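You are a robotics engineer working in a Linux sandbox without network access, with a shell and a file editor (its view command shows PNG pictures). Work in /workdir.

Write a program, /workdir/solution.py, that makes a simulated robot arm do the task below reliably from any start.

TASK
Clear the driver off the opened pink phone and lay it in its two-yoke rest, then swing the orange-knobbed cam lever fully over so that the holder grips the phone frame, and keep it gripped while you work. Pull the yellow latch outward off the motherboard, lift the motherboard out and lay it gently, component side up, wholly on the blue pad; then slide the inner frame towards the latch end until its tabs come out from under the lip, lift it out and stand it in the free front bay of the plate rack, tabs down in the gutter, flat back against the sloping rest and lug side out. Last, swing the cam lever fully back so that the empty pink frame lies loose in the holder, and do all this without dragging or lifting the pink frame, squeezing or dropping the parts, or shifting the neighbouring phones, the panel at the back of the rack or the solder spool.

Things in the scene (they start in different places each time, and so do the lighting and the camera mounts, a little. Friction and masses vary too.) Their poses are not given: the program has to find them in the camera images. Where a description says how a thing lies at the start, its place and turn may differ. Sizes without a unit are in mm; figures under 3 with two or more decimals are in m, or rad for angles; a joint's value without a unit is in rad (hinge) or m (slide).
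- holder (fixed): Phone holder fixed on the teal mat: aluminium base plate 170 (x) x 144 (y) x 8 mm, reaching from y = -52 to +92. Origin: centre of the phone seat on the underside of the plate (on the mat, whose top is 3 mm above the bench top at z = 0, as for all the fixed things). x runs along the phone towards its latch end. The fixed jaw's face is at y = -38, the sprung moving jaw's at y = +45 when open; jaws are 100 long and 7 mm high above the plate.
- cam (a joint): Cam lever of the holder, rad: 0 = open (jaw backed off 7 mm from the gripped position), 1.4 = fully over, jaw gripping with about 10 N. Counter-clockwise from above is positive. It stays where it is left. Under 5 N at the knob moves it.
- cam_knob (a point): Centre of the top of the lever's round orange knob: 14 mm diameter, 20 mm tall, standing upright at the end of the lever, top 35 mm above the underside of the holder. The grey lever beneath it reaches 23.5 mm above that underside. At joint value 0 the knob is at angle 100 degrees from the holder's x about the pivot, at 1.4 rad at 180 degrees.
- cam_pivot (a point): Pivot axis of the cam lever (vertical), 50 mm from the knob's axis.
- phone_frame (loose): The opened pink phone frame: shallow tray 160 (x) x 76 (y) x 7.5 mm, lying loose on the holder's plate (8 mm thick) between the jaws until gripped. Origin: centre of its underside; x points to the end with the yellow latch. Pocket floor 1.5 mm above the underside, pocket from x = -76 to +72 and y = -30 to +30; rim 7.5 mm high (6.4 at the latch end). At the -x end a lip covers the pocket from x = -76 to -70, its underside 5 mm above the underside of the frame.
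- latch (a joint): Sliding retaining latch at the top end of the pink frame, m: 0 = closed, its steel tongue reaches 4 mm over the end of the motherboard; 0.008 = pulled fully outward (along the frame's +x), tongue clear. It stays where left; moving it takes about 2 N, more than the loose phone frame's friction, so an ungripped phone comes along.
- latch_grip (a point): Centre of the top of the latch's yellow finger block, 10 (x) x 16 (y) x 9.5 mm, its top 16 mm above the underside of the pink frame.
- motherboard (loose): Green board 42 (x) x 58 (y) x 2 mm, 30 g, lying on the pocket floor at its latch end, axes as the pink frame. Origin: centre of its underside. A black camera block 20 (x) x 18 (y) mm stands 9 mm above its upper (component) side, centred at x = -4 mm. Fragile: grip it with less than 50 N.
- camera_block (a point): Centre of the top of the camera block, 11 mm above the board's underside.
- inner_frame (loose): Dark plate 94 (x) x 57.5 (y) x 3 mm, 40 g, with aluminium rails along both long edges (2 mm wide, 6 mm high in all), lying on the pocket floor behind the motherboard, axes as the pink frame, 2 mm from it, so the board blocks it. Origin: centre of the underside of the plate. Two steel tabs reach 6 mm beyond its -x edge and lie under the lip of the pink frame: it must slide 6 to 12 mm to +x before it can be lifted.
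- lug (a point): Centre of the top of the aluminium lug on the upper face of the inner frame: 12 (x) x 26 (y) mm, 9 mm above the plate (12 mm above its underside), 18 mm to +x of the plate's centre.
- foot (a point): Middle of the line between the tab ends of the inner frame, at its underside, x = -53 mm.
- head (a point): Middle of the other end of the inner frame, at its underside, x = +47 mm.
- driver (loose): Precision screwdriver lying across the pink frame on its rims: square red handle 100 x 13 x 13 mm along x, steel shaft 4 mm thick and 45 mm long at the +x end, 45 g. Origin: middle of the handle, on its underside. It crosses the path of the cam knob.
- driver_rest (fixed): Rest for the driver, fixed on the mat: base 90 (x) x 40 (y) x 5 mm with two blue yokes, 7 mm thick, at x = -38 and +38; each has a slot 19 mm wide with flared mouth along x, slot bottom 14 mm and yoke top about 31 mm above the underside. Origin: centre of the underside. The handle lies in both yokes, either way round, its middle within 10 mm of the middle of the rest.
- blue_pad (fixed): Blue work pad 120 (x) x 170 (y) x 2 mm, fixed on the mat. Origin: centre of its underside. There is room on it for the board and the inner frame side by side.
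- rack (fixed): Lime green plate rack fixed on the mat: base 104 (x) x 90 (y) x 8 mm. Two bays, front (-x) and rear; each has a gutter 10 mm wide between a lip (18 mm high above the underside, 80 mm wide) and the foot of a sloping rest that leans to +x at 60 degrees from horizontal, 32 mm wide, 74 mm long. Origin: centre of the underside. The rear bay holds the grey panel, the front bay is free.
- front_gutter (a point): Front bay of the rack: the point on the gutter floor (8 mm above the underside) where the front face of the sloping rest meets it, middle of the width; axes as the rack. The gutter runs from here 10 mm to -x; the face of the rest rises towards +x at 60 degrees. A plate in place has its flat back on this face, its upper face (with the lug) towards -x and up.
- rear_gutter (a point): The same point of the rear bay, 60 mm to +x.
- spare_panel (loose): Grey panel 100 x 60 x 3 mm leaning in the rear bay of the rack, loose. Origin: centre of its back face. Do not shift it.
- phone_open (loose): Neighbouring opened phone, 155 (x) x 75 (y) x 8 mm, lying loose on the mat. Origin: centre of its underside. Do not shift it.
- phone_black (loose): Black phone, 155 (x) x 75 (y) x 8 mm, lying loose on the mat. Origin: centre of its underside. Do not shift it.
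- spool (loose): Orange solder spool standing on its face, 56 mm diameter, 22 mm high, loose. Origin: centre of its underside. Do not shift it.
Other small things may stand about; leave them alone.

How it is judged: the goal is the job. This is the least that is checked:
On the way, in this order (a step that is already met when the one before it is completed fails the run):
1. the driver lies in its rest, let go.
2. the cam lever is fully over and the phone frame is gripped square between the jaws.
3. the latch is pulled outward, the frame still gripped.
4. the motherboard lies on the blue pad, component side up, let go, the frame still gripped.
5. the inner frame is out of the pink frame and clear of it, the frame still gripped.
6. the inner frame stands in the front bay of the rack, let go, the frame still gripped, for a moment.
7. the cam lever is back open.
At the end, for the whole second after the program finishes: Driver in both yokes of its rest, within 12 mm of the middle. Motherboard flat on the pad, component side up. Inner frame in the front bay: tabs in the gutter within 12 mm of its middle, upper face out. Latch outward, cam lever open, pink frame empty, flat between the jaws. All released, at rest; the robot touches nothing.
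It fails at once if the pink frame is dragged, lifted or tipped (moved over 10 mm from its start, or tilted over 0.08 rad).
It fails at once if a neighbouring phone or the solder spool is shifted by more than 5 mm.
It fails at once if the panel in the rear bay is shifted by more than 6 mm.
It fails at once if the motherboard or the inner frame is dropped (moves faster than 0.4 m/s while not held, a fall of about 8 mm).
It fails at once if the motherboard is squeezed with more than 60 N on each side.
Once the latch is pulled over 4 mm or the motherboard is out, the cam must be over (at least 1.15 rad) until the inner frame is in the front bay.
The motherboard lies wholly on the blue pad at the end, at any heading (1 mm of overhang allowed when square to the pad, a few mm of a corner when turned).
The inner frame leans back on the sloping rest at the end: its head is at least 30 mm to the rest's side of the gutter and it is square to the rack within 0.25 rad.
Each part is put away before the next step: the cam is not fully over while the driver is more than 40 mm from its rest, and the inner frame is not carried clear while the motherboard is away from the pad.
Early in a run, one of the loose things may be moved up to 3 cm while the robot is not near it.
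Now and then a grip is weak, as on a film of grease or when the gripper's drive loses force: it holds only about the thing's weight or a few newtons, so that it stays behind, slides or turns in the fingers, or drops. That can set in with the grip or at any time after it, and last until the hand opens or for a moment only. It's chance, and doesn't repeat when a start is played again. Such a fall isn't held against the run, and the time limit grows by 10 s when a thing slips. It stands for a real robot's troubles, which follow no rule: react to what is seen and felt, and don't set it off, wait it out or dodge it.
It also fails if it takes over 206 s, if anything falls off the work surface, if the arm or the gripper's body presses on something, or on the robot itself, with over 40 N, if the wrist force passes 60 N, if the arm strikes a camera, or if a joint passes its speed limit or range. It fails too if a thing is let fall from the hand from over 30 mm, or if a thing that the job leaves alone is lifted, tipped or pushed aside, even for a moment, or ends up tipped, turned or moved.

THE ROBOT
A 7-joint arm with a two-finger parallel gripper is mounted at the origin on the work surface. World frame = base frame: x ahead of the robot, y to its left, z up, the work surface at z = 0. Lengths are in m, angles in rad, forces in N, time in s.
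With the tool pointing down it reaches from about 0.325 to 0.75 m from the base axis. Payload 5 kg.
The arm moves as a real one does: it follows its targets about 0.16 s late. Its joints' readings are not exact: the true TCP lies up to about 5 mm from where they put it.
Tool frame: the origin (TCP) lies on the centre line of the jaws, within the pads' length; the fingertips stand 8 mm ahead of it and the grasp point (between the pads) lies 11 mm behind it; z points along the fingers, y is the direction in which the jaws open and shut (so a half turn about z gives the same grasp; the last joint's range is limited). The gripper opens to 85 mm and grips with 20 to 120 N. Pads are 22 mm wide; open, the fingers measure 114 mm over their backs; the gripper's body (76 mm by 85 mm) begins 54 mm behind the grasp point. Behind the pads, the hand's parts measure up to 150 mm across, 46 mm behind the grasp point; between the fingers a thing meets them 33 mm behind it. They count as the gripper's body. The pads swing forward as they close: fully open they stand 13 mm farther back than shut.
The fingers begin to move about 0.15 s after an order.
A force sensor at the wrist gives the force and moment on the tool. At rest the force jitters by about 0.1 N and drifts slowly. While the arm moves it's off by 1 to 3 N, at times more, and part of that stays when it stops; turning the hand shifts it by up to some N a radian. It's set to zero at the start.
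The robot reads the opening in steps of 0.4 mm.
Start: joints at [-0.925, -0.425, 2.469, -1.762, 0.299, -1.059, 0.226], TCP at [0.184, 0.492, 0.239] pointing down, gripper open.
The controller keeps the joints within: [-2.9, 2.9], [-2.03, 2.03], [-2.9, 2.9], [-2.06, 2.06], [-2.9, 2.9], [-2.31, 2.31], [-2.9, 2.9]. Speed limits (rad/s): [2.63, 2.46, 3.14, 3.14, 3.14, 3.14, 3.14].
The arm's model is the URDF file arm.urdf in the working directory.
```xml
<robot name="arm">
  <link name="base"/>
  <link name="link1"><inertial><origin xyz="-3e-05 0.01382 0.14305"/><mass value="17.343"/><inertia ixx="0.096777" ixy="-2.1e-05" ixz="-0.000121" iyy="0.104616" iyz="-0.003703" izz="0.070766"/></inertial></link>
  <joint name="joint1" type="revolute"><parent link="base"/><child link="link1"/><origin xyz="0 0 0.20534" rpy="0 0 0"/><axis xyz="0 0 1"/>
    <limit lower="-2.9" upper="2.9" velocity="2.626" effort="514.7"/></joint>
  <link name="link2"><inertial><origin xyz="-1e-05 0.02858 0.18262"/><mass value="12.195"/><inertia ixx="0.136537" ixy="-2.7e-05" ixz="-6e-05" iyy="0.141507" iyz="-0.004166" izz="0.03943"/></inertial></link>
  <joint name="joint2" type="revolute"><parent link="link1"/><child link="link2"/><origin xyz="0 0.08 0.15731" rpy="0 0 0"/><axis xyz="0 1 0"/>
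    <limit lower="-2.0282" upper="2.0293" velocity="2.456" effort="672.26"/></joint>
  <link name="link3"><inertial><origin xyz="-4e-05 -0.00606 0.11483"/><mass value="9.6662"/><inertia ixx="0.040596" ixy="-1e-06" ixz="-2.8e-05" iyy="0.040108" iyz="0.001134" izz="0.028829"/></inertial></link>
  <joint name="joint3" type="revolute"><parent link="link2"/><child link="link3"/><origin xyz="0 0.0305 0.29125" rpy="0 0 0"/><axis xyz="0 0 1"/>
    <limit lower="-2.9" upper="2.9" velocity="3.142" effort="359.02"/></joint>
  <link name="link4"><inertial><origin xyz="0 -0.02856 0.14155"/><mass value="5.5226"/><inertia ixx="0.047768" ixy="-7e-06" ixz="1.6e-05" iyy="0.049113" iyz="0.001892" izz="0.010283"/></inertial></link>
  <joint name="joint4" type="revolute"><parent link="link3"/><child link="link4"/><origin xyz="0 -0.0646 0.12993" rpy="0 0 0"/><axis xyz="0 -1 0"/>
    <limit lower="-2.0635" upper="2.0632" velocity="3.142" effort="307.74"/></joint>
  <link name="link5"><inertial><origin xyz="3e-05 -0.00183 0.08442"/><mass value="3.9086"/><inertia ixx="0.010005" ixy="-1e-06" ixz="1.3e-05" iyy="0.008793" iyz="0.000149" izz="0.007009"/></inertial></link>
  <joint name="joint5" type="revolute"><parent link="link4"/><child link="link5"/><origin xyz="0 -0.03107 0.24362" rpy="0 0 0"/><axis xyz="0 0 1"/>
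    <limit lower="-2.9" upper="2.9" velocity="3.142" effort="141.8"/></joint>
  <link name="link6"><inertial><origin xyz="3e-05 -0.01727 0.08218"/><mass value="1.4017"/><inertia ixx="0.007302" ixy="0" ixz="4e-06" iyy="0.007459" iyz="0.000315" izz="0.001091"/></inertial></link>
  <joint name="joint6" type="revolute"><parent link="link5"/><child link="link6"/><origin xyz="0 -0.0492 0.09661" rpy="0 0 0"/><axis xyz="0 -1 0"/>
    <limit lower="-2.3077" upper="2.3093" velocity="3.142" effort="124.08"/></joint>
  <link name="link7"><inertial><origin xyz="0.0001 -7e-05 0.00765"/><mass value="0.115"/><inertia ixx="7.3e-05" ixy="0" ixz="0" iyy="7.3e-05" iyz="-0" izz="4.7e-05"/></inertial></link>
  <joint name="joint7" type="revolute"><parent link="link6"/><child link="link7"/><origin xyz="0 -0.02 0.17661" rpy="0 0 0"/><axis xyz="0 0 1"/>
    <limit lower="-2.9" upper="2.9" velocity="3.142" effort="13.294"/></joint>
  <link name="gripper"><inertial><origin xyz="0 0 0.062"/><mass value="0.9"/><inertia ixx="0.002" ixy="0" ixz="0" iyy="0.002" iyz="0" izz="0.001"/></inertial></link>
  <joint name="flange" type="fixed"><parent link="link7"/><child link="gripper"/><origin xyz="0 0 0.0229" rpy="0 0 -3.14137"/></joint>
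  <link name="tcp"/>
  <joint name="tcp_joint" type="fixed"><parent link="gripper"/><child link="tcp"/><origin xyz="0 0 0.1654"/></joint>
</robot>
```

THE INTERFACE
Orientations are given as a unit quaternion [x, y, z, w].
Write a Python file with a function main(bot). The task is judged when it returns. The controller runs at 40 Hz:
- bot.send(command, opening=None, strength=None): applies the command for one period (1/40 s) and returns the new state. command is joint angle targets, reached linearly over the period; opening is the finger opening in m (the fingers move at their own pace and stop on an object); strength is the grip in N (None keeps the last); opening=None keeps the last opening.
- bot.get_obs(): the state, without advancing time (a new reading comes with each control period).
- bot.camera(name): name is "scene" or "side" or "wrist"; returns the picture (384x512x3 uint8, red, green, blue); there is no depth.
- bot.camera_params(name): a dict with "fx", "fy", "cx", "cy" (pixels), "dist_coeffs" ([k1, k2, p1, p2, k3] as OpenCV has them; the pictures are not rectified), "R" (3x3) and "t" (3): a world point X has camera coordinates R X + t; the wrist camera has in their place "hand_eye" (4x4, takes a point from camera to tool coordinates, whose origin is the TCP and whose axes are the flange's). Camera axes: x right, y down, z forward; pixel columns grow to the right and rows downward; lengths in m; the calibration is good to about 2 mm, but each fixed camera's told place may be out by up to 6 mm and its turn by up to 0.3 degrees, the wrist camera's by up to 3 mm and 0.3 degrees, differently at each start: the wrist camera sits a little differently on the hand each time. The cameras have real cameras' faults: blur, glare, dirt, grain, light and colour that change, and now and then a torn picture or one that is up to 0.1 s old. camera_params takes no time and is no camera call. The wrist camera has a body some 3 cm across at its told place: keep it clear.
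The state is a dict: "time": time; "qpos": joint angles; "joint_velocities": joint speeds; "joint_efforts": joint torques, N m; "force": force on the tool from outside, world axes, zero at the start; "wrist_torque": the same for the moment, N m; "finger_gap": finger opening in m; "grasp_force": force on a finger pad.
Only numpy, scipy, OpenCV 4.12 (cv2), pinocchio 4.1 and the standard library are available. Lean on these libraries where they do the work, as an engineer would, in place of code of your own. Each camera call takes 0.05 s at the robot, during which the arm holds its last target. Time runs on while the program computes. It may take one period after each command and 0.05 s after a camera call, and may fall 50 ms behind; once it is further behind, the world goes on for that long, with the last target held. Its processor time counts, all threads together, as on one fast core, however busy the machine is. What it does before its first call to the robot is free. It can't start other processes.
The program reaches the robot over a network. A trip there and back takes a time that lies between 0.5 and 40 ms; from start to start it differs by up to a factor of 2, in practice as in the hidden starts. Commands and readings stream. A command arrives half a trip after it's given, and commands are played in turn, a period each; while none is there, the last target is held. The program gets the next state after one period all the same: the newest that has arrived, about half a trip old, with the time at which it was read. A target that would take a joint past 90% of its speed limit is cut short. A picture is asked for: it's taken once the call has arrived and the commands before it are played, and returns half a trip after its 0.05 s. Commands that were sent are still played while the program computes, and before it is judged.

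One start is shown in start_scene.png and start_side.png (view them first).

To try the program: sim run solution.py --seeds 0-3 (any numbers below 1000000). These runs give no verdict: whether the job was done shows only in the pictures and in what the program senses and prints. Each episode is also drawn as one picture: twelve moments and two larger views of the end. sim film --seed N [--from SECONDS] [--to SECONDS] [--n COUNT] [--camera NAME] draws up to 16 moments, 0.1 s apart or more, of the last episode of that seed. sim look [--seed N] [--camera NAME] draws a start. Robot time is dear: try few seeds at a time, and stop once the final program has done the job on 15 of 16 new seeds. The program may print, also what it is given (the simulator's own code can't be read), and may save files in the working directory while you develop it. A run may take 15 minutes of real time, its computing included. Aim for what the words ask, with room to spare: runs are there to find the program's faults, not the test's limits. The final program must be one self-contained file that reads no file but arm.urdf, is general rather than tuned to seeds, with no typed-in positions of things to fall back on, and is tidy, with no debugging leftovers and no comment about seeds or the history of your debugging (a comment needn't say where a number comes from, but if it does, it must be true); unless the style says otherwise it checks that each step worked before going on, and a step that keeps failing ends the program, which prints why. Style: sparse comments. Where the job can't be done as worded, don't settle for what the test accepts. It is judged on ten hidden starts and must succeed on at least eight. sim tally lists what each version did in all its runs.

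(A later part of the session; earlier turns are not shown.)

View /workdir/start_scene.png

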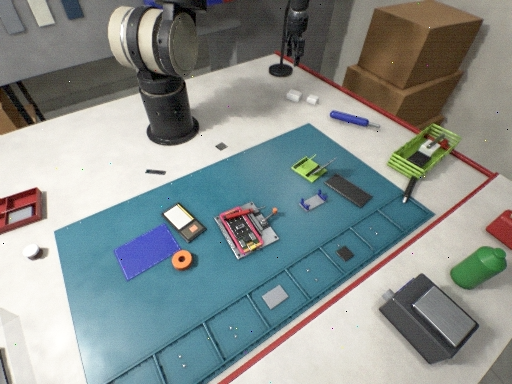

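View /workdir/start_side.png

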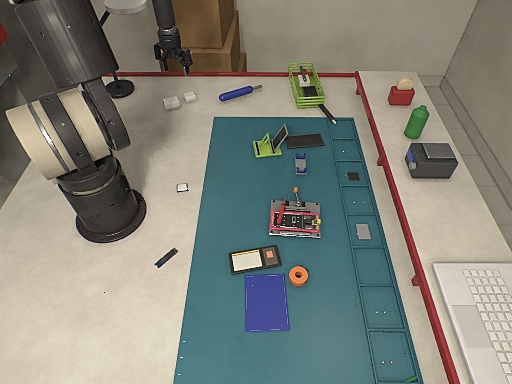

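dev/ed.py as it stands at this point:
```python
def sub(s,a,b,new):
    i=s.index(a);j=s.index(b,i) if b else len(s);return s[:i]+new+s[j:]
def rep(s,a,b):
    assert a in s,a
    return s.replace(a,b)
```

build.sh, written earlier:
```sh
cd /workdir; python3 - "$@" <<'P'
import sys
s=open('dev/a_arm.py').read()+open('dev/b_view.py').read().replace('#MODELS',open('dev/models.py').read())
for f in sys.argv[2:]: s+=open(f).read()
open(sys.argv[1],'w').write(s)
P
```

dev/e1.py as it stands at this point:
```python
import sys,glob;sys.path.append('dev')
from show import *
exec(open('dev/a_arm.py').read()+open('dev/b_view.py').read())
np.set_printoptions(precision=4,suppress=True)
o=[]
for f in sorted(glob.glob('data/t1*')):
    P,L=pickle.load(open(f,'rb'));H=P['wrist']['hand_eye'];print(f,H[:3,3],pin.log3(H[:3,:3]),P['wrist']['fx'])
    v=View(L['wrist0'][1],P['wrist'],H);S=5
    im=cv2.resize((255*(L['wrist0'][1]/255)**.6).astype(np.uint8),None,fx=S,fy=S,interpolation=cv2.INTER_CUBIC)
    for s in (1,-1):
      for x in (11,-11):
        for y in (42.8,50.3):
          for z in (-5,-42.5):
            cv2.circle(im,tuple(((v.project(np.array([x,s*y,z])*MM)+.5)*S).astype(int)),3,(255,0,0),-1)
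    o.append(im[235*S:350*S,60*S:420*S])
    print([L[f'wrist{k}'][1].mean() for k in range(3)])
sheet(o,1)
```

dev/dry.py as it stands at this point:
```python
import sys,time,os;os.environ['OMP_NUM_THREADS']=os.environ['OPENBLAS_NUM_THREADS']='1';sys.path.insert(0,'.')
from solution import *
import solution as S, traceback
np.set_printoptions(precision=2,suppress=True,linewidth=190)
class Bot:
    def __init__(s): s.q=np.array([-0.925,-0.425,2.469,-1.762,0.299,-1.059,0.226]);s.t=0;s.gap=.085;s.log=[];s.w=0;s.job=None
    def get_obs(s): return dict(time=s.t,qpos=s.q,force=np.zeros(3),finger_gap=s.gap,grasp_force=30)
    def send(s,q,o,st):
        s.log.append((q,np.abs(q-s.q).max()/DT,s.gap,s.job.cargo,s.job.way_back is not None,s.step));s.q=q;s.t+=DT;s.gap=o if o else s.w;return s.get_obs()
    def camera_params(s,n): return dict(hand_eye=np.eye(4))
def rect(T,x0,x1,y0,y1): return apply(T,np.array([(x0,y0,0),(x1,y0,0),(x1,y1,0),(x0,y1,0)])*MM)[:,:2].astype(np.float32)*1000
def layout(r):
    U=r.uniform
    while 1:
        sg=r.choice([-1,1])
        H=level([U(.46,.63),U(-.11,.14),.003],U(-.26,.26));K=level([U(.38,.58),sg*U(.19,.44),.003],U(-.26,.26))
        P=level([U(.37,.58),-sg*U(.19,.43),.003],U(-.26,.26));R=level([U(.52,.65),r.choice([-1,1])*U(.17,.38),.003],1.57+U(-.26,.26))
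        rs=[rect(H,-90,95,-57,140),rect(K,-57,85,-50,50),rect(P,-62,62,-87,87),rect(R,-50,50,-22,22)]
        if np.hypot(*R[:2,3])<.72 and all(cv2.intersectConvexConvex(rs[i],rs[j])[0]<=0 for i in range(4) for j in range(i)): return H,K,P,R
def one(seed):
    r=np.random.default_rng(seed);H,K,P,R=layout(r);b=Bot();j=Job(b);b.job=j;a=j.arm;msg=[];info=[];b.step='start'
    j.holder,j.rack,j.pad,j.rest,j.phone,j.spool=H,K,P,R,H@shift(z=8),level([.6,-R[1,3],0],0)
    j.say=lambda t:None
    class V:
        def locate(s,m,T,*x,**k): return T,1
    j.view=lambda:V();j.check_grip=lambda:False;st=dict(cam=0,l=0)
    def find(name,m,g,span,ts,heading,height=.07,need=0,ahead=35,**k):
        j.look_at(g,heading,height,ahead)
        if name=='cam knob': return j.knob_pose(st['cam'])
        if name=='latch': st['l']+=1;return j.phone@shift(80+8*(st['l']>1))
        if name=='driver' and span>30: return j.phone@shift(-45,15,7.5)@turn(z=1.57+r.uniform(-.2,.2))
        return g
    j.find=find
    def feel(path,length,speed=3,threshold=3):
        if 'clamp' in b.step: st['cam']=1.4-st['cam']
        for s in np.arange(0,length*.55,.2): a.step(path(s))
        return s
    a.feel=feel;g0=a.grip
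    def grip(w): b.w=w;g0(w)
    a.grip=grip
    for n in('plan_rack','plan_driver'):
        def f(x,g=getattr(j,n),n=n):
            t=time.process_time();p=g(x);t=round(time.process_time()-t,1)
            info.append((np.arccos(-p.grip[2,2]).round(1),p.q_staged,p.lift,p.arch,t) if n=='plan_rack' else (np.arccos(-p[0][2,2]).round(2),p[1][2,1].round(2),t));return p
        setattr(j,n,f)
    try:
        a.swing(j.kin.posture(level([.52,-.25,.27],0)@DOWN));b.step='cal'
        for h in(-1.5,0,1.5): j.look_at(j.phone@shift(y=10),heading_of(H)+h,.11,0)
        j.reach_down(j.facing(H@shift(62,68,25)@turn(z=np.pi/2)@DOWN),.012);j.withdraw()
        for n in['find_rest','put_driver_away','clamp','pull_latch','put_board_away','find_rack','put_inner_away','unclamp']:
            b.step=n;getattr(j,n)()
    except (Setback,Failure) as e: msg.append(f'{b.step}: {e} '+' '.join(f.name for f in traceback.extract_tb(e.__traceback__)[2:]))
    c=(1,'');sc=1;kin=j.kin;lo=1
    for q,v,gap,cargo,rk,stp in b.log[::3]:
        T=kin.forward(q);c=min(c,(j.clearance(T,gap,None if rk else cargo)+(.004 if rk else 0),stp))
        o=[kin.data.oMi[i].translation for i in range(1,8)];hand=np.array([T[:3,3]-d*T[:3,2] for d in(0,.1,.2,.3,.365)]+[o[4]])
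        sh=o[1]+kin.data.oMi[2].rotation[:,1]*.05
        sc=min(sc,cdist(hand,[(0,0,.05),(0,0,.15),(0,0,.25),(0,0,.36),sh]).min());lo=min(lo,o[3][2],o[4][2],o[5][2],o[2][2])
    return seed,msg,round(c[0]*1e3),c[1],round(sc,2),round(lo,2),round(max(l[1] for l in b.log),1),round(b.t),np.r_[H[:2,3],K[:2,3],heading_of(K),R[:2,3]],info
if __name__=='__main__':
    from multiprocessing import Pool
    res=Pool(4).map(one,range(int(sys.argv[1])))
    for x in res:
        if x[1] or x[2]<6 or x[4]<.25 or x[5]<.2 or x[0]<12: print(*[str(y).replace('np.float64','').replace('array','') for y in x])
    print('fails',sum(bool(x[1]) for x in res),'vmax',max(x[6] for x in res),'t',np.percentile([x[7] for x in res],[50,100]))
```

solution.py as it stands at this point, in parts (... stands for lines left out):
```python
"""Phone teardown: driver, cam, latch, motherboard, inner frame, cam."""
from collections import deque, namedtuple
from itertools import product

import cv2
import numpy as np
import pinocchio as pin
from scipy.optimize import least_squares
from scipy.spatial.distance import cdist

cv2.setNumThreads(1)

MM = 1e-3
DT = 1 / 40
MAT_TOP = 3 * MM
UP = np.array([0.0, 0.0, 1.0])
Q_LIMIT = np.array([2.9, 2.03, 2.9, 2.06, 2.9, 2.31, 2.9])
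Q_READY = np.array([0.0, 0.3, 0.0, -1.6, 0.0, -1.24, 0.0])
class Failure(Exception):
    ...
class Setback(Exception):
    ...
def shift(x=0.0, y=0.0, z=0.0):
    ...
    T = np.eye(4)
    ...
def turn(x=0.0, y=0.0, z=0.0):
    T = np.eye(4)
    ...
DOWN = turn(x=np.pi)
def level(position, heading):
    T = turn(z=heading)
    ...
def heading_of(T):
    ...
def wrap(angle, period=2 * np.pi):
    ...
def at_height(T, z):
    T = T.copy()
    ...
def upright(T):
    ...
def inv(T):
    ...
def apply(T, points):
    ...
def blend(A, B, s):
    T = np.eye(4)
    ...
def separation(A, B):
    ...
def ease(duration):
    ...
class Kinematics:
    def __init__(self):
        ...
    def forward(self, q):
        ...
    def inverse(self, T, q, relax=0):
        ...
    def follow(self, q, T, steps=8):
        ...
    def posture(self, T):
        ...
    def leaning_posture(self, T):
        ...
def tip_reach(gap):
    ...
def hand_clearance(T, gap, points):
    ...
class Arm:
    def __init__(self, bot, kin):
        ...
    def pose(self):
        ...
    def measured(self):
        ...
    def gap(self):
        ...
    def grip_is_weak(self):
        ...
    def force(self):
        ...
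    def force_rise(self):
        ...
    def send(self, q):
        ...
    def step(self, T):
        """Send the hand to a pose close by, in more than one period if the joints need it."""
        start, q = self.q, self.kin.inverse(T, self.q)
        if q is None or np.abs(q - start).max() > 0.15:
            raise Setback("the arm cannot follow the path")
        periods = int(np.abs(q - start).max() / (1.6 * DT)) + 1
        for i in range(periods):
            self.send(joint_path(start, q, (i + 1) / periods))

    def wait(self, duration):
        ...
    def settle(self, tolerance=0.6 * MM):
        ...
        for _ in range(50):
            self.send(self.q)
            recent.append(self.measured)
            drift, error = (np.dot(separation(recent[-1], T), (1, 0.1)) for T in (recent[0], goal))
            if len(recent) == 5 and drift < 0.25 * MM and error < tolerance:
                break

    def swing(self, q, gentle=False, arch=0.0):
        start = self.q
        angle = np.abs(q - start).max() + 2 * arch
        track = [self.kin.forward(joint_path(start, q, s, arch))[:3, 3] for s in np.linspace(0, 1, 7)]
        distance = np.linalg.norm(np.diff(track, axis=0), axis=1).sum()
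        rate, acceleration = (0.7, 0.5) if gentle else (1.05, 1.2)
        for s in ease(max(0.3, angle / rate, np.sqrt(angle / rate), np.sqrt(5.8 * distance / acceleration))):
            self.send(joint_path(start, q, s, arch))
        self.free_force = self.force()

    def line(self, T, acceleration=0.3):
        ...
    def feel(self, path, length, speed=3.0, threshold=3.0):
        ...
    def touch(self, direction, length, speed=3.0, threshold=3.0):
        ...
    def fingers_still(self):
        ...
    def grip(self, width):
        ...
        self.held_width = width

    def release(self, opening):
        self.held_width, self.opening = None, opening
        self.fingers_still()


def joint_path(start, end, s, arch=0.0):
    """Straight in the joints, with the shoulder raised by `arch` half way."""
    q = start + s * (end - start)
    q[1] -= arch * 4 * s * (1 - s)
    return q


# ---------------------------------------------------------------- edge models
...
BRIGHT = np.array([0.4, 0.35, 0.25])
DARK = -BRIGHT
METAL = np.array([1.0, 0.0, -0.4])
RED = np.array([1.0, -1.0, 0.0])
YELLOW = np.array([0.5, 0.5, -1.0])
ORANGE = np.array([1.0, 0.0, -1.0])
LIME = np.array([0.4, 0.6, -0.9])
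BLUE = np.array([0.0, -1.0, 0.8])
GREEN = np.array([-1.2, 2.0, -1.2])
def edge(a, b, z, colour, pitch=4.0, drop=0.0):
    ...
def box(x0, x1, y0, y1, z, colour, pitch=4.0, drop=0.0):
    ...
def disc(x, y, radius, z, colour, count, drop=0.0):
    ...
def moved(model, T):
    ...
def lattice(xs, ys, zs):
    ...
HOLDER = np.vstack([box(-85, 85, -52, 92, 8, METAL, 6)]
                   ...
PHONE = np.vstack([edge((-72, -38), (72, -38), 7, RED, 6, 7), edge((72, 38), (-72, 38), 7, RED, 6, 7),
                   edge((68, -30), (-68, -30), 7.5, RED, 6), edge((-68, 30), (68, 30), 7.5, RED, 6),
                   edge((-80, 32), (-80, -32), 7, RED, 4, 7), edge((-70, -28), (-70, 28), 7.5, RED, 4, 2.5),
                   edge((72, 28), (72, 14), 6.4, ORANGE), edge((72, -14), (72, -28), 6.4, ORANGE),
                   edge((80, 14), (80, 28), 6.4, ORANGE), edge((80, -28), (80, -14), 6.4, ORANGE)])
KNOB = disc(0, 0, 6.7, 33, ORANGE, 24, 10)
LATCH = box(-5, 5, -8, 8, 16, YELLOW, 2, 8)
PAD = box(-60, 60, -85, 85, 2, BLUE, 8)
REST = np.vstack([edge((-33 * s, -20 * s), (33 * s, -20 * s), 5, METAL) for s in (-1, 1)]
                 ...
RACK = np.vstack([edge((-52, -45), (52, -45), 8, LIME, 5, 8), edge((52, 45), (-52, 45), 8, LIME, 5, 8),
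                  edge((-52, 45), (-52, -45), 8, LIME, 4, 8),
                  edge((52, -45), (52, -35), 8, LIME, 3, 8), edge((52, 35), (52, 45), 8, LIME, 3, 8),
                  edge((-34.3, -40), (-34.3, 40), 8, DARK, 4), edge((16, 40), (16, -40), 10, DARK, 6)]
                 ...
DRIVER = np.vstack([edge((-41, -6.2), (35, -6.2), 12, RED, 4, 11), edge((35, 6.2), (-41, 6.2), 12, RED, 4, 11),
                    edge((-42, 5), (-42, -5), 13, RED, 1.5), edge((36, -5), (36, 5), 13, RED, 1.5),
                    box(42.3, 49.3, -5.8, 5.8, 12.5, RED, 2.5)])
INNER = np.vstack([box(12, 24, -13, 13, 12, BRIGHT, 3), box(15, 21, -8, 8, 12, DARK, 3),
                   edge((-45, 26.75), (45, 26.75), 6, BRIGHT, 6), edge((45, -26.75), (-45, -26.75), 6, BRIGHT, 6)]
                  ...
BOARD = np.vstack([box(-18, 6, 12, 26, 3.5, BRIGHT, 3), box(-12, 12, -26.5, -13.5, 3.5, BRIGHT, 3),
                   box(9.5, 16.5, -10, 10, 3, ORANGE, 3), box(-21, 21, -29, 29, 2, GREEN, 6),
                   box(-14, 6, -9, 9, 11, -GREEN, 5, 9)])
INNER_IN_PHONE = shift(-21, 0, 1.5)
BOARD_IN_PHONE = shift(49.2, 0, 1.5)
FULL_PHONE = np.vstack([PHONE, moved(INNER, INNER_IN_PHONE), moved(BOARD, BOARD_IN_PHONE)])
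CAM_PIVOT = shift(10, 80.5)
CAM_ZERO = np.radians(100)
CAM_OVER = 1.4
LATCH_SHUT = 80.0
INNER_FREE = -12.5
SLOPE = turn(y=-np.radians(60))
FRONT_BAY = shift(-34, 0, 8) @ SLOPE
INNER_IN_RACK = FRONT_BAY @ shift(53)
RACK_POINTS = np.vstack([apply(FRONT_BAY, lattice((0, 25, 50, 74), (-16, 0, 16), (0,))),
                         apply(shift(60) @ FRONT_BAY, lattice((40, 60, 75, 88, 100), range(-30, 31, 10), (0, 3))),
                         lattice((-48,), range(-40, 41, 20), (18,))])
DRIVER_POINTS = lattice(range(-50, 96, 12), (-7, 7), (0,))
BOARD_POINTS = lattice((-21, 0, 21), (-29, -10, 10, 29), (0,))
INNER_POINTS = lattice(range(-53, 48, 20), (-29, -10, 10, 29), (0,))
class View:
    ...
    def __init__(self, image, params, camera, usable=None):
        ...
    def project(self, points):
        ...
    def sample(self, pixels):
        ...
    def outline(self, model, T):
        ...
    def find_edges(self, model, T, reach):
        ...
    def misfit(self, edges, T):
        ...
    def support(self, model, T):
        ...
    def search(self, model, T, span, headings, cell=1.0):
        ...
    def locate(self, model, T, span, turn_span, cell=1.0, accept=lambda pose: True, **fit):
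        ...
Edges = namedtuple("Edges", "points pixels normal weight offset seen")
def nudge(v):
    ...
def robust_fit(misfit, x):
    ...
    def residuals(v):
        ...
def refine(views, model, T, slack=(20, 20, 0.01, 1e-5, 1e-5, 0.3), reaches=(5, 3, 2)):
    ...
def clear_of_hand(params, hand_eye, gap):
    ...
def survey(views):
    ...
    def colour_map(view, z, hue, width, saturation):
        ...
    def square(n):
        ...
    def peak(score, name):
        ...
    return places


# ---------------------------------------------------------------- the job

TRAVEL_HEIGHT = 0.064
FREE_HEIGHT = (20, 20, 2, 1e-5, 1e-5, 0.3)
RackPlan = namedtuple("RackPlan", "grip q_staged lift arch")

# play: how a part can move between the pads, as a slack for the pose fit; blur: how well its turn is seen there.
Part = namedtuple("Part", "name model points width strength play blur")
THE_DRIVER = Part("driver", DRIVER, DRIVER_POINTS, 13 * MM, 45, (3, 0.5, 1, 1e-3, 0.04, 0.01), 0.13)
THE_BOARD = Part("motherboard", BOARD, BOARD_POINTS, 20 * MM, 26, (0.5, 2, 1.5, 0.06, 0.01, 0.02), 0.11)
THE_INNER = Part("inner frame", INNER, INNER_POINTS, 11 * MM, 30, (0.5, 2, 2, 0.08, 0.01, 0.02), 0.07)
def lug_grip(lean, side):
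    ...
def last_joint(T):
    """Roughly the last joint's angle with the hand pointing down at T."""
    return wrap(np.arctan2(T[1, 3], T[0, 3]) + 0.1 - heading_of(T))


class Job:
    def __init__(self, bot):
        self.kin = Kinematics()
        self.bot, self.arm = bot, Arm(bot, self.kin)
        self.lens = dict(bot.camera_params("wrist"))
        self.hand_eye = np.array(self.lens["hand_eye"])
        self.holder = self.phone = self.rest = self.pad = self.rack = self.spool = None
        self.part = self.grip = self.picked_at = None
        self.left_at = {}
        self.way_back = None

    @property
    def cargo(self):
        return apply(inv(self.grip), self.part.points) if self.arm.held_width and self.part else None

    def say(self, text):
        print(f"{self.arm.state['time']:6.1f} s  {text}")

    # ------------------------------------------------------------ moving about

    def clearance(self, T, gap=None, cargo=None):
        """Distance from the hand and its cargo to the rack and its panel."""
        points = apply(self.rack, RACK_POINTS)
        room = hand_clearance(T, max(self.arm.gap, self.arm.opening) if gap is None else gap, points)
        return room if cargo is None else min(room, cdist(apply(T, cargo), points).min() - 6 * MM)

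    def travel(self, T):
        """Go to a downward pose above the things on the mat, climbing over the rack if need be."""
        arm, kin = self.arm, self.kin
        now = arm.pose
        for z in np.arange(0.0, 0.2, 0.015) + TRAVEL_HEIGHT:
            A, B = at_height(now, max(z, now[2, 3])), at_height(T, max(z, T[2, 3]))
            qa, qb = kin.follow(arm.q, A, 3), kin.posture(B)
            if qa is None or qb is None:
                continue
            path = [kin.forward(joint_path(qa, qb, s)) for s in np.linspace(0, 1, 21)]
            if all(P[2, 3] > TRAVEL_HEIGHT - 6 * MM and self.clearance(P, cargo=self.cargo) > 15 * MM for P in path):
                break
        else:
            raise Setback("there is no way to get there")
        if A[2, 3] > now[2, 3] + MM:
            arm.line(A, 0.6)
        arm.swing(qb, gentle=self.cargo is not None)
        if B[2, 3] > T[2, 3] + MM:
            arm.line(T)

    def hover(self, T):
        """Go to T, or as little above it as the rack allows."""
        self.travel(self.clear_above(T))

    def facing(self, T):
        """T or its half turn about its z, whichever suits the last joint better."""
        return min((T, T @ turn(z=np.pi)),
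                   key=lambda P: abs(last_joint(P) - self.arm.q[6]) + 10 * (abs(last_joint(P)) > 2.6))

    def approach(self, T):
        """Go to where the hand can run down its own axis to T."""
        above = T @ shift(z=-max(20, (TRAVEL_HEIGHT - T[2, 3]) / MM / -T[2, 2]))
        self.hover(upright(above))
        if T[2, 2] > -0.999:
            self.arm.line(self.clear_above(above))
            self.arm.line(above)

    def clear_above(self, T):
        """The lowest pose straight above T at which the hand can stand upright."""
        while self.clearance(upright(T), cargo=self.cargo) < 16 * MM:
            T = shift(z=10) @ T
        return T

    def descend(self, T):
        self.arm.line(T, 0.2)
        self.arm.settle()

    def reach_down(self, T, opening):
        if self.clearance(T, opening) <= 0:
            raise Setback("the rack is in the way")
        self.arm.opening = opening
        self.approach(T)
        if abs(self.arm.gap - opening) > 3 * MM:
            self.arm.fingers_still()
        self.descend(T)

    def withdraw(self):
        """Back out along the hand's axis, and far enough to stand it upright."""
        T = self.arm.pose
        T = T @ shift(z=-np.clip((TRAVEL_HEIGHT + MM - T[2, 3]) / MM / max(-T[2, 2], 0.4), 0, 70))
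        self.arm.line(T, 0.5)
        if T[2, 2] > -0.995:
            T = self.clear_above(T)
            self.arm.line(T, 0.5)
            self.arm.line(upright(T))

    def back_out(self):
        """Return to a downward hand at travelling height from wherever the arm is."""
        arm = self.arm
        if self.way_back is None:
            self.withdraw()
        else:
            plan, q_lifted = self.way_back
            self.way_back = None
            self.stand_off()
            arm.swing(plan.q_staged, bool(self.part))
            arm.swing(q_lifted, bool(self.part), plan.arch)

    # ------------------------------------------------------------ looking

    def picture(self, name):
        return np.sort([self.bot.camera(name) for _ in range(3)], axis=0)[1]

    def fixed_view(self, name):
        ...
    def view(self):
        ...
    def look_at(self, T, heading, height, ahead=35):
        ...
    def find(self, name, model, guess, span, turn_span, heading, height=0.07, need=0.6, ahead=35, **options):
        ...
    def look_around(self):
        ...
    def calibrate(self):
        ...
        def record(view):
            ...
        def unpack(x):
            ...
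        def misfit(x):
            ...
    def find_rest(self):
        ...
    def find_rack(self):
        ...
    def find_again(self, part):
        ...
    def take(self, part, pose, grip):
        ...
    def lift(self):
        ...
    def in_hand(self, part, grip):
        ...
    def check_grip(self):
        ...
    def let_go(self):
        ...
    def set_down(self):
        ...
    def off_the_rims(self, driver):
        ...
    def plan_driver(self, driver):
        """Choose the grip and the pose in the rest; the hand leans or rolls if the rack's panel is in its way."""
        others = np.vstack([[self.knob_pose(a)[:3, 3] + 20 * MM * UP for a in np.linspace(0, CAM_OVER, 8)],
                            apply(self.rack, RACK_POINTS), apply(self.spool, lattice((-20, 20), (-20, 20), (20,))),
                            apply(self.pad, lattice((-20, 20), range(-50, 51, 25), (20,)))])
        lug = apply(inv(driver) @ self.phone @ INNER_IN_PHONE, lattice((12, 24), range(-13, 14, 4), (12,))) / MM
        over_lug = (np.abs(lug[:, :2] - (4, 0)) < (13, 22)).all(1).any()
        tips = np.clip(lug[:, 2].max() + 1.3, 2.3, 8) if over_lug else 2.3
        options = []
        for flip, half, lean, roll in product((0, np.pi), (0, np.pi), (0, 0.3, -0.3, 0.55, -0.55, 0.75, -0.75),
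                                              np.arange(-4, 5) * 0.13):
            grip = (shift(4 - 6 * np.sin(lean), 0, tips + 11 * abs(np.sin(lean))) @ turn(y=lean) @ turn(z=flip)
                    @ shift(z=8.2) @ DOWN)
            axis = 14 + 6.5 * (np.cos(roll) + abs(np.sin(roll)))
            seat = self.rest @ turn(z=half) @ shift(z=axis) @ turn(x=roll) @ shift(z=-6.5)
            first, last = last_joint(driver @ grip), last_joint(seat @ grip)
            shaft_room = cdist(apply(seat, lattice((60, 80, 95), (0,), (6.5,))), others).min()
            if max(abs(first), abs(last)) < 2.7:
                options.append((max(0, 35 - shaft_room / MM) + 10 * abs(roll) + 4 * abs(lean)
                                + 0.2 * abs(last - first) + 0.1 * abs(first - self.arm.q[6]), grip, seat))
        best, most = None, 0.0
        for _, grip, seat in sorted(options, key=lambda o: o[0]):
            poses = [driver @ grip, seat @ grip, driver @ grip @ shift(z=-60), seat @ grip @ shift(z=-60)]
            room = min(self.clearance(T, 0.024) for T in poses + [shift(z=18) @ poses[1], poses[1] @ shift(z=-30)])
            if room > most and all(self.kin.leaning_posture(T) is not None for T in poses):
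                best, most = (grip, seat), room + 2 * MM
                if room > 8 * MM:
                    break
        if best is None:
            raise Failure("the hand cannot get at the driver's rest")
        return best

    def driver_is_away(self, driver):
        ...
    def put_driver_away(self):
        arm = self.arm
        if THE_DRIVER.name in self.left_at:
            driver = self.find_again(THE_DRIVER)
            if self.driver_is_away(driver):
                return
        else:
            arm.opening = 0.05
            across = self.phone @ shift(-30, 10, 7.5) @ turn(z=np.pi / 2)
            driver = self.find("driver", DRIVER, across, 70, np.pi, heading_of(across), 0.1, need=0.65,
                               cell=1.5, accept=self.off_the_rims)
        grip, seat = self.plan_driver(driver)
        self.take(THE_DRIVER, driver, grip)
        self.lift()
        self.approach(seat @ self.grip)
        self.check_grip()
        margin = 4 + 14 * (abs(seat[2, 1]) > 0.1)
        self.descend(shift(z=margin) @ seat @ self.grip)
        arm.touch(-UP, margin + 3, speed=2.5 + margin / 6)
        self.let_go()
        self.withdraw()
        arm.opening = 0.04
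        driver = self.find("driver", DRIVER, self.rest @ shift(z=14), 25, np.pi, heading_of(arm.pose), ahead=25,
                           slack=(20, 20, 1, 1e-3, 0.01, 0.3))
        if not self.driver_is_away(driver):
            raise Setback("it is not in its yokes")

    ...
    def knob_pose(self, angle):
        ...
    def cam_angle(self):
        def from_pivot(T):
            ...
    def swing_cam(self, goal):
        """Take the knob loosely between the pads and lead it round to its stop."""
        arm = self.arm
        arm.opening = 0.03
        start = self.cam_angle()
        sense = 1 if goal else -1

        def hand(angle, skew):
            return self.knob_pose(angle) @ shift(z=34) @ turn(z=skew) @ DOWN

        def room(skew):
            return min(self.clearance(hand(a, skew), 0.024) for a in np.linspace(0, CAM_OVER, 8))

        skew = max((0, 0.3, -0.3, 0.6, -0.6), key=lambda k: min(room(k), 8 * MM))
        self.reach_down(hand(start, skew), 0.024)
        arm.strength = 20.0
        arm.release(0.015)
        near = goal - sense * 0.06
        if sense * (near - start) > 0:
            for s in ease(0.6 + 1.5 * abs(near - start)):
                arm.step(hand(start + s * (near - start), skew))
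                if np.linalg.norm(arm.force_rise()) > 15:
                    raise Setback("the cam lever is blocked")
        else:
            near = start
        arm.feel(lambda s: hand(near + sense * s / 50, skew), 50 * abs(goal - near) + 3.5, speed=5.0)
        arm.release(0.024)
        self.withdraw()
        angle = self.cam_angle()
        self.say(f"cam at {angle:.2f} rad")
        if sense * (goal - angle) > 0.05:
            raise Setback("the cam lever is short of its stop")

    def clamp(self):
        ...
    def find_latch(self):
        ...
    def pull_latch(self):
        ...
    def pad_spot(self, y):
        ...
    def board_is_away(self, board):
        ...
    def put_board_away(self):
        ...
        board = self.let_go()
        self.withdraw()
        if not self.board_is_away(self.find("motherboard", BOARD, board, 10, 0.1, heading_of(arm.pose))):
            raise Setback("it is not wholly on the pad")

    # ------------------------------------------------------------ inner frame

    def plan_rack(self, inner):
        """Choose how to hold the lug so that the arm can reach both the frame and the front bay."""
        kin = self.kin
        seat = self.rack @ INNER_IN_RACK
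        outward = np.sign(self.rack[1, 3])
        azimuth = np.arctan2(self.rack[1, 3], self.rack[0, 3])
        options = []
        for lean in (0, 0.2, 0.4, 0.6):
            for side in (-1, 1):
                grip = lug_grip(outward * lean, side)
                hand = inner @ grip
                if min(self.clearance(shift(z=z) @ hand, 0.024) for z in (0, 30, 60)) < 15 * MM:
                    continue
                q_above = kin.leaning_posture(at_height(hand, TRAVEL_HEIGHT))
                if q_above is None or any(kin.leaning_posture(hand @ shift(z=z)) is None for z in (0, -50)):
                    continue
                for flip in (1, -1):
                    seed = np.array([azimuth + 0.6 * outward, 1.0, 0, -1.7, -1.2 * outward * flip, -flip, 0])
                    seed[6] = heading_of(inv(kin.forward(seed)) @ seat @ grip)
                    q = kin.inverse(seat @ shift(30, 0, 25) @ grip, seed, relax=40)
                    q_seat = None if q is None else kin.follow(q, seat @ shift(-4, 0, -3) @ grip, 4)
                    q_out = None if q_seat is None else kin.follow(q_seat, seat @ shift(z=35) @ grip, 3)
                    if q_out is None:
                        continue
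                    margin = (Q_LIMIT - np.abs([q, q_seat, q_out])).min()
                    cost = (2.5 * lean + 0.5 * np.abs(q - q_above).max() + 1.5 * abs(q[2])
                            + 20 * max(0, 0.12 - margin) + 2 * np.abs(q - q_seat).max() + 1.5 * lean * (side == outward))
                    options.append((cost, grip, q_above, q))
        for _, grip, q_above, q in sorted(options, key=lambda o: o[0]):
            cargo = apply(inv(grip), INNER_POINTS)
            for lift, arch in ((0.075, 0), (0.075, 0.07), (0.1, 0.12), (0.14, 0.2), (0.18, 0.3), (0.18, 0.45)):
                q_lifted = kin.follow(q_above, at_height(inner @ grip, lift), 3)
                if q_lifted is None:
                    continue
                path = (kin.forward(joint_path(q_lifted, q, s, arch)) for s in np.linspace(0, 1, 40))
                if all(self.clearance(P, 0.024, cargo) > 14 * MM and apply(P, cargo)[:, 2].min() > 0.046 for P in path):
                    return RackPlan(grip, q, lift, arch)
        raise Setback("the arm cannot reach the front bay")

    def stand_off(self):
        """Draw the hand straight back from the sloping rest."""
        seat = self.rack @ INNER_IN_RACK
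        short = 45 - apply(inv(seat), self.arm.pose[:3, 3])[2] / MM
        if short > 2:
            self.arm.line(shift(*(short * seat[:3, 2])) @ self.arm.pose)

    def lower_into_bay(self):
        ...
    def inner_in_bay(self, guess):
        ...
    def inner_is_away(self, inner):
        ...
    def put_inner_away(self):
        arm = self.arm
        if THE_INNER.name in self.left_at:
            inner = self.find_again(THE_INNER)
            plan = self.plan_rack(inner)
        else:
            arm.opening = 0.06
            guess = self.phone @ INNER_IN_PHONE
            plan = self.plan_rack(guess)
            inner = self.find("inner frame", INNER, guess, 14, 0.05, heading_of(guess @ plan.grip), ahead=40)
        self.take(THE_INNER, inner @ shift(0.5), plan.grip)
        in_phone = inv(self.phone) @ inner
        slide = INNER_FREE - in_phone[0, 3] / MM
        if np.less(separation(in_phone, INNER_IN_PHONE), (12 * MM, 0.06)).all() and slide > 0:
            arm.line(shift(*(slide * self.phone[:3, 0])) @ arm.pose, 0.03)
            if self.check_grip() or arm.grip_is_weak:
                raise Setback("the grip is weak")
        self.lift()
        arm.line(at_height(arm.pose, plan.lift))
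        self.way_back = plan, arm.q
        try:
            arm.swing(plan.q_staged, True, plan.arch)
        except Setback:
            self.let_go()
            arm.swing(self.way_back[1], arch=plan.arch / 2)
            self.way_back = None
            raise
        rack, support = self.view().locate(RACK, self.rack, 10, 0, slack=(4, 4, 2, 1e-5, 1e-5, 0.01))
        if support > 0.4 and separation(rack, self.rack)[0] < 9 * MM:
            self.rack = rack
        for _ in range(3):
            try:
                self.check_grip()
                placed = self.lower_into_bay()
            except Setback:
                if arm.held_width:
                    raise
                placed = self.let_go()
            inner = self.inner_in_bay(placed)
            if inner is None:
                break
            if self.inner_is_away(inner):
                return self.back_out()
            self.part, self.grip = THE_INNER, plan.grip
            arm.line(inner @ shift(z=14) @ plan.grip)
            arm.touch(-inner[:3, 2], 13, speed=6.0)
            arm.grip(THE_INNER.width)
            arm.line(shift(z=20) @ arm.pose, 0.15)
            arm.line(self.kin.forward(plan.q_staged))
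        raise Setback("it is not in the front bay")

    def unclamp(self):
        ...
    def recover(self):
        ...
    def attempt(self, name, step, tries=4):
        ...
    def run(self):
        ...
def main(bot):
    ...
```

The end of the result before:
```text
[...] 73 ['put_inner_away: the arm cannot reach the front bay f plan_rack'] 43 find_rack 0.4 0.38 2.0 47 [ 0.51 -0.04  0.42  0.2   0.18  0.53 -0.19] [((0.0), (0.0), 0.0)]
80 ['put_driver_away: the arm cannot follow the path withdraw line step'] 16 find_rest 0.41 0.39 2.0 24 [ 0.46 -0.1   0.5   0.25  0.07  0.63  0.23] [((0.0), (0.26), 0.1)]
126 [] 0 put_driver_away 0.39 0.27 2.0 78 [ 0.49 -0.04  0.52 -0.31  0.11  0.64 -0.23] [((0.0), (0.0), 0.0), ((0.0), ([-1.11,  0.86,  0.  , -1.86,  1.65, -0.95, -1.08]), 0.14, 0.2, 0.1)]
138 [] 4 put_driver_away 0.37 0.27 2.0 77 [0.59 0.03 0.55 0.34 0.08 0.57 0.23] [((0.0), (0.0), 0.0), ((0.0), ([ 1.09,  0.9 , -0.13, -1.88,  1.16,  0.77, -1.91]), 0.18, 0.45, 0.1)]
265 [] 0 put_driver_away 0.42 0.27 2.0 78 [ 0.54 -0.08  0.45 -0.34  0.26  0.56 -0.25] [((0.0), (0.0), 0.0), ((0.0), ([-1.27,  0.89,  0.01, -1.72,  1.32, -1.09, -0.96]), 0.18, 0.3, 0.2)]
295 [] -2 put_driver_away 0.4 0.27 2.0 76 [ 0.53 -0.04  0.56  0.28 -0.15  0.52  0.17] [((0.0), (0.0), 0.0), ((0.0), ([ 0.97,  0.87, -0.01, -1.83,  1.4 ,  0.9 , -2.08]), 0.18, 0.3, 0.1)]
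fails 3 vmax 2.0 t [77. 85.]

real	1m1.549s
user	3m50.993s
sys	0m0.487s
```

```bash
cd /workdir; python3 - <<'E'
import sys;sys.path.append('dev')
from ed import *
s=open('dev/a_arm.py').read()
s=sub(s,"    def swing(","    def line(",'''    def swing(self, *knots, gentle=False):
        """One smooth move in the joints through the given postures."""
        knots = np.array([self.q, *knots])
        angles = np.abs(np.diff(knots, axis=0)).max(1)
        distances = np.linalg.norm(np.diff([self.kin.forward(q)[:3, 3] for q in knots], axis=0), axis=1)
        progress = np.r_[0, np.cumsum(np.hypot(angles, 3 * distances) + 1e-6)]
        path = PchipInterpolator(progress / progress[-1], knots)
        rate, acceleration = (0.6, 0.45) if gentle else (1.05, 1.1)
        turning = angles.sum() / rate
        for s in ease(max(0.3, turning, np.sqrt(turning), np.sqrt(5.8 * distances.sum() / acceleration))):
            self.send(path(s))
        self.free_force = self.force()

''')
s=rep(s,"joint_path(start, q, (i + 1) / periods)","start + (q - start) * (i + 1) / periods")
s=s[:s.index("\n\ndef joint_path")]
s=rep(s,"from scipy.optimize","from scipy.interpolate import PchipInterpolator\nfrom scipy.optimize")
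open('dev/a_arm.py','w').write(s)
s=open('dev/c_job.py').read()
s=rep(s,"[kin.forward(joint_path(qa, qb, s)) for s in np.linspace(0, 1, 21)]","[kin.forward(q) for q in np.linspace(qa, qb, 21)]")
s=rep(s,'"grip q_staged lift arch"','"grip route"')
s=sub(s,"    def plan_rack(","    def stand_off(",'''    def route_to_rack(self, start, grip):
        """Postures that carry the inner frame low and flat to the rack, tipping it up on arrival."""
        kin = self.kin
        seat = self.rack @ INNER_IN_RACK
        end, cargo = seat @ shift(30, 0, 25) @ grip, apply(inv(grip), INNER_POINTS)
        flat = self.rack @ grip
        swivel = last_joint(start) - last_joint(flat)
        for rise, detour in product((0, 25, 50, 80, 120), (0, 30, 60)):
            bulge = self.rack[:3, :3] @ [-detour * MM, 0, rise * MM]
            path = []
            for s in np.linspace(0, 1, 31)[1:]:
                P = blend(start, turn(z=-swivel) @ flat, s) @ blend(np.eye(4), inv(flat) @ end, s ** 3)
                P = turn(z=s * swivel) @ P
                P[:3, 3] = blend(start, end, s * (2 - s))[:3, 3] + bulge * np.sin(np.pi * s * (2 - s))
                if self.clearance(P, 0.024, cargo) < 14 * MM:
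                    break
                path.append(P)
            else:
                break
        else:
            return None
        route = [kin.leaning_posture(start)]
        for i, P in enumerate(path):
            route.append(None if route[-1] is None else kin.inverse(P, route[-1], relax=i // 4))
        if route[-1] is None:
            return None
        seated = kin.follow(route[-1], seat @ shift(-6, 0, -5) @ grip, 4)
        if seated is None or kin.follow(seated, seat @ shift(z=38) @ grip, 3) is None:
            return None
        return np.array(route)

    def plan_rack(self, inner):
        """Choose how to hold the lug: a rack close to the robot can only be reached with the hand leaning."""
        outward = np.sign(self.rack[1, 3])
        best, least = None, np.inf
        for lean in (0, 0.2, 0.4, 0.6, 0.8, -0.3):
            for side in (-1, 1):
                grip = lug_grip(outward * lean, side)
                hand = inner @ grip
                poses = (hand, hand @ shift(z=-50), at_height(hand, TRAVEL_HEIGHT))
                if abs(lean) > least or any(self.clearance(T, 0.024) < 10 * MM or abs(last_joint(T)) > 2.8
                                            or self.kin.leaning_posture(T) is None for T in poses):
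                    continue
                route = self.route_to_rack(poses[2], grip)
                if route is None:
                    continue
                margin = (Q_LIMIT - np.abs(route)).min()
                cost = (abs(lean) + 0.1 * np.abs(np.diff(route, axis=0)).max(1).sum()
                        + 0.4 * abs(route[-1, 2]) + 8 * max(0, 0.12 - margin))
                if cost < least:
                    best, least = RackPlan(grip, route), cost
        if best is None:
            raise Failure("the arm cannot take the inner frame to the front bay")
        return best

''')
s=sub(s,"        arm.line(at_height(arm.pose, plan.lift))","        rack, support =",'''        arm.line(at_height(arm.pose, max(TRAVEL_HEIGHT, arm.pose[2, 3])))
        self.way_back = plan.route
        arm.swing(*plan.route[2:], gentle=True)
''')
s=rep(s,"plan.q_staged))","plan.route[-1]))")
s=sub(s,"        else:\n            plan, q_lifted","    # ------------------------------------------------------------ looking",'''            return
        route, self.way_back = self.way_back, None
        if separation(arm.pose, self.kin.forward(route[-1]))[1] < 0.15:
            self.stand_off()
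        else:
            route = route[:max(1, np.linalg.norm(route - arm.q, axis=1).argmin())]
        arm.swing(*route[::-1], gentle=self.part is not None)
        self.withdraw()

''')
s=sub(s,"        def hand(angle, skew)","        arm.strength = 20.0",'''        def hand(angle, stance):
            return self.knob_pose(angle) @ shift(z=26) @ stance @ shift(z=8) @ DOWN

        def room(stance):
            return min(self.clearance(hand(a, stance) @ shift(z=z), 0.024)
                       for a in np.linspace(-0.07, CAM_OVER + 0.07, 8) for z in (0, -30))

        stance = max((turn(z=skew) @ turn(y=lean) for lean in (0, 0.25, 0.45) for skew in (0, 0.3, -0.3, 0.6, -0.6)),
                     key=lambda T: min(room(T), 10 * MM))
        self.reach_down(hand(start, stance), 0.024)
''').replace(", skew)",", stance)")
s=sub(s,"            poses = [driver @ grip, seat","                best, most = (grip",'''            poses = [T @ grip @ shift(z=z) for T in (driver, seat) for z in (0, -25, -50)]
            room = min(self.clearance(T, 0.024, apply(inv(grip), DRIVER_POINTS))
                       for T in poses + [shift(z=18) @ seat @ grip])
            if room > most and all(self.kin.leaning_posture(T) is not None
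                                   for T in poses + [shift(z=10) @ self.clear_above(poses[-1])]):
''')
s=rep(s,'''        arm.opening = 0.04
        driver = self.find("driver", DRIVER, self.rest @ shift(z=14), 25, np.pi, heading_of(arm.pose), ahead=25,''','''        driver = self.find("driver", DRIVER, self.rest @ shift(z=14), 25, np.pi, heading_of(arm.pose), 0.08,''')
open('dev/c_job.py','w').write(s)
s=open('dev/dry.py').read()
s=rep(s,"p.q_staged,p.lift,p.arch","p.route[-1],round(max(j.kin.forward(q)[2,3] for q in p.route),2),np.abs(np.diff(p.route,axis=0)).max().round(2)")
open('dev/dry.py','w').write(s)
s=open('dev/dbg.py').read()
s=rep(s,"*r[1:]","r.route[-1]");open('dev/dbg.py','w').write(s)
E
sh dev/build.sh solution.py dev/c_job.py; time python3 dev/dry.py 400
```

```text
0 [] 8 put_inner_away 0.42 0.25 2.6 73 [ 0.51 -0.1   0.54  0.42  0.06  0.63  0.17] [((0.0), (0.0), 0.0), ((0.0), ([ 1.7 ,  1.64, -1.04, -1.61,  0.53,  0.01,  2.7 ]), (0.12), (0.15), 0.3)]
1 [] 8 put_inner_away 0.37 0.27 2.3 77 [ 0.62 -0.07  0.44 -0.3   0.17  0.62  0.28] [((0.0), (0.0), 0.0), ((0.0), ([-1.2 ,  0.87, -0.1 , -1.91,  1.52, -1.11, -1.16]), (0.12), (0.2), 0.2)]
2 [] 10 put_inner_away 0.42 0.25 2.4 76 [ 0.51  0.09  0.5   0.37 -0.16  0.59 -0.2 ] [((0.0), (0.0), 0.0), ((0.2), ([ 1.48,  1.15, -0.4 , -1.69, -1.05, -0.81,  0.93]), (0.12), (0.15), 0.2)]
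3 [] 0 clamp 0.38 0.24 2.3 84 [ 0.5   0.09  0.4   0.3  -0.01  0.57 -0.28] [((0.0), (0.0), 0.0), ((0.4), ([ 1.77,  1.18, -0.5 , -1.91, -0.83, -0.77,  0.93]), (0.12), (0.12), 0.3)]
4 [] 10 put_inner_away 0.4 0.27 2.3 80 [ 0.63 -0.02  0.57 -0.23  0.06  0.54  0.27] [((0.0), (0.0), 0.0), ((0.2), ([-1.11,  0.84,  0.19, -1.88,  1.55, -0.85, -0.95]), (0.12), (0.24), 0.3)]
5 [] 10 put_inner_away 0.38 0.24 2.4 77 [ 0.6   0.02  0.39  0.29 -0.05  0.6   0.22] [((0.0), (0.0), 0.0), ((0.4), ([ 1.78,  1.18, -0.49, -1.91, -0.78, -0.79,  0.92]), (0.12), (0.12), 0.3)]
6 [] 10 put_inner_away 0.41 0.25 2.4 77 [ 0.6   0.09  0.42  0.4  -0.04  0.58  0.33] [((0.0), (0.0), 0.1), ((0.2), ([ 1.67,  1.12, -0.4 , -1.82, -1.09, -0.79,  1.03]), (0.12), (0.16), 0.3)]
7 [] 10 put_inner_away 0.37 0.24 2.8 73 [ 0.55  0.03  0.54  0.35  0.25  0.53 -0.18] [((0.0), (0.0), 0.0), ((0.2), ([ 1.7 ,  1.61, -0.97, -1.83,  0.44,  0.2 ,  2.69]), (0.12), (0.17), 0.3)]
8 [] 8 put_inner_away 0.36 0.25 2.4 74 [ 0.63 -0.03  0.55  0.29 -0.03  0.55 -0.22] [((0.0), (0.0), 0.0), ((0.0), ([ 1.61,  1.56, -0.92, -1.87,  0.51,  0.26, -0.46]), (0.12), (0.16), 0.2)]
9 [] 8 put_inner_away 0.36 0.24 2.4 75 [ 0.52  0.05  0.4   0.42  0.14  0.6  -0.23] [((0.0), (0.0), 0.0), ((0.0), ([ 2.09,  1.65, -0.99, -1.88,  0.27,  0.03, -0.  ]), (0.12), (0.16), 0.3)]
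10 [] 10 put_inner_away 0.38 0.26 2.2 85 [ 0.6  -0.02  0.49 -0.24 -0.09  0.61 -0.28] [((0.55), (0.13), 0.4), ((0.4), ([-1.19,  0.87,  0.07, -1.89,  1.41, -1.06, -0.91]), (0.12), (0.19), 0.3)]
11 [] 8 put_inner_away 0.35 0.27 2.3 79 [ 0.54  0.04  0.41 -0.42 -0.22  0.57 -0.28] [((0.0), (0.0), 0.0), ((0.0), ([-1.31,  0.87, -0.13, -1.94,  1.79, -1.04, -1.17]), (0.12), (0.31), 0.2)]
22 [] 0 clamp 0.35 0.23 2.3 82 [ 0.5   0.09  0.4   0.28  0.22  0.59 -0.31] [((0.0), (0.0), 0.0), ((0.4), ([ 2.1 ,  1.79, -1.09, -1.85,  0.72, -0.33,  2.72]), (0.12), (0.15), 0.3)]
24 [] 5 put_driver_away 0.42 0.27 2.3 80 [ 0.53  0.03  0.49 -0.33  0.19  0.61 -0.26] [((0.3), (0.0), 0.1), ((0.0), ([-1.39,  0.83,  0.3 , -1.84,  1.33, -0.84, -0.95]), (0.12), (0.21), 0.2)]
39 [] 1 put_driver_away 0.42 0.25 2.4 82 [ 0.55 -0.08  0.5   0.39 -0.18  0.62  0.31] [((0.0), (0.0), 0.1), ((0.2), ([ 1.48,  1.17, -0.37, -1.62, -1.  , -0.88,  0.87]), (0.12), (0.14), 0.2)]
56 [] 3 clamp 0.38 0.23 2.3 81 [ 0.6   0.14  0.42  0.26  0.11  0.55 -0.3 ] [((0.0), (0.0), 0.0), ((0.6), ([ 1.67,  1.18, -0.44, -1.93, -0.89, -0.84,  0.92]), (0.12), (0.12), 0.5)]
126 [] 0 put_driver_away 0.39 0.27 2.2 78 [ 0.49 -0.04  0.52 -0.31  0.11  0.64 -0.23] [((0.0), (0.0), 0.0), ((0.0), ([-1.19,  0.84,  0.11, -1.89,  1.62, -0.88, -1.09]), (0.12), (0.31), 0.2)]
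265 [] 0 put_driver_away 0.42 0.27 2.2 77 [ 0.54 -0.08  0.45 -0.34  0.26  0.56 -0.25] [((0.0), (0.0), 0.0), ((0.0), ([-1.45,  0.84,  0.27, -1.79,  1.19, -0.93, -0.91]), (0.12), (0.18), 0.2)]
fails 0 vmax 2.8 t [76. 85.]

real	1m38.247s
user	6m24.036s
sys	0m0.474s
```

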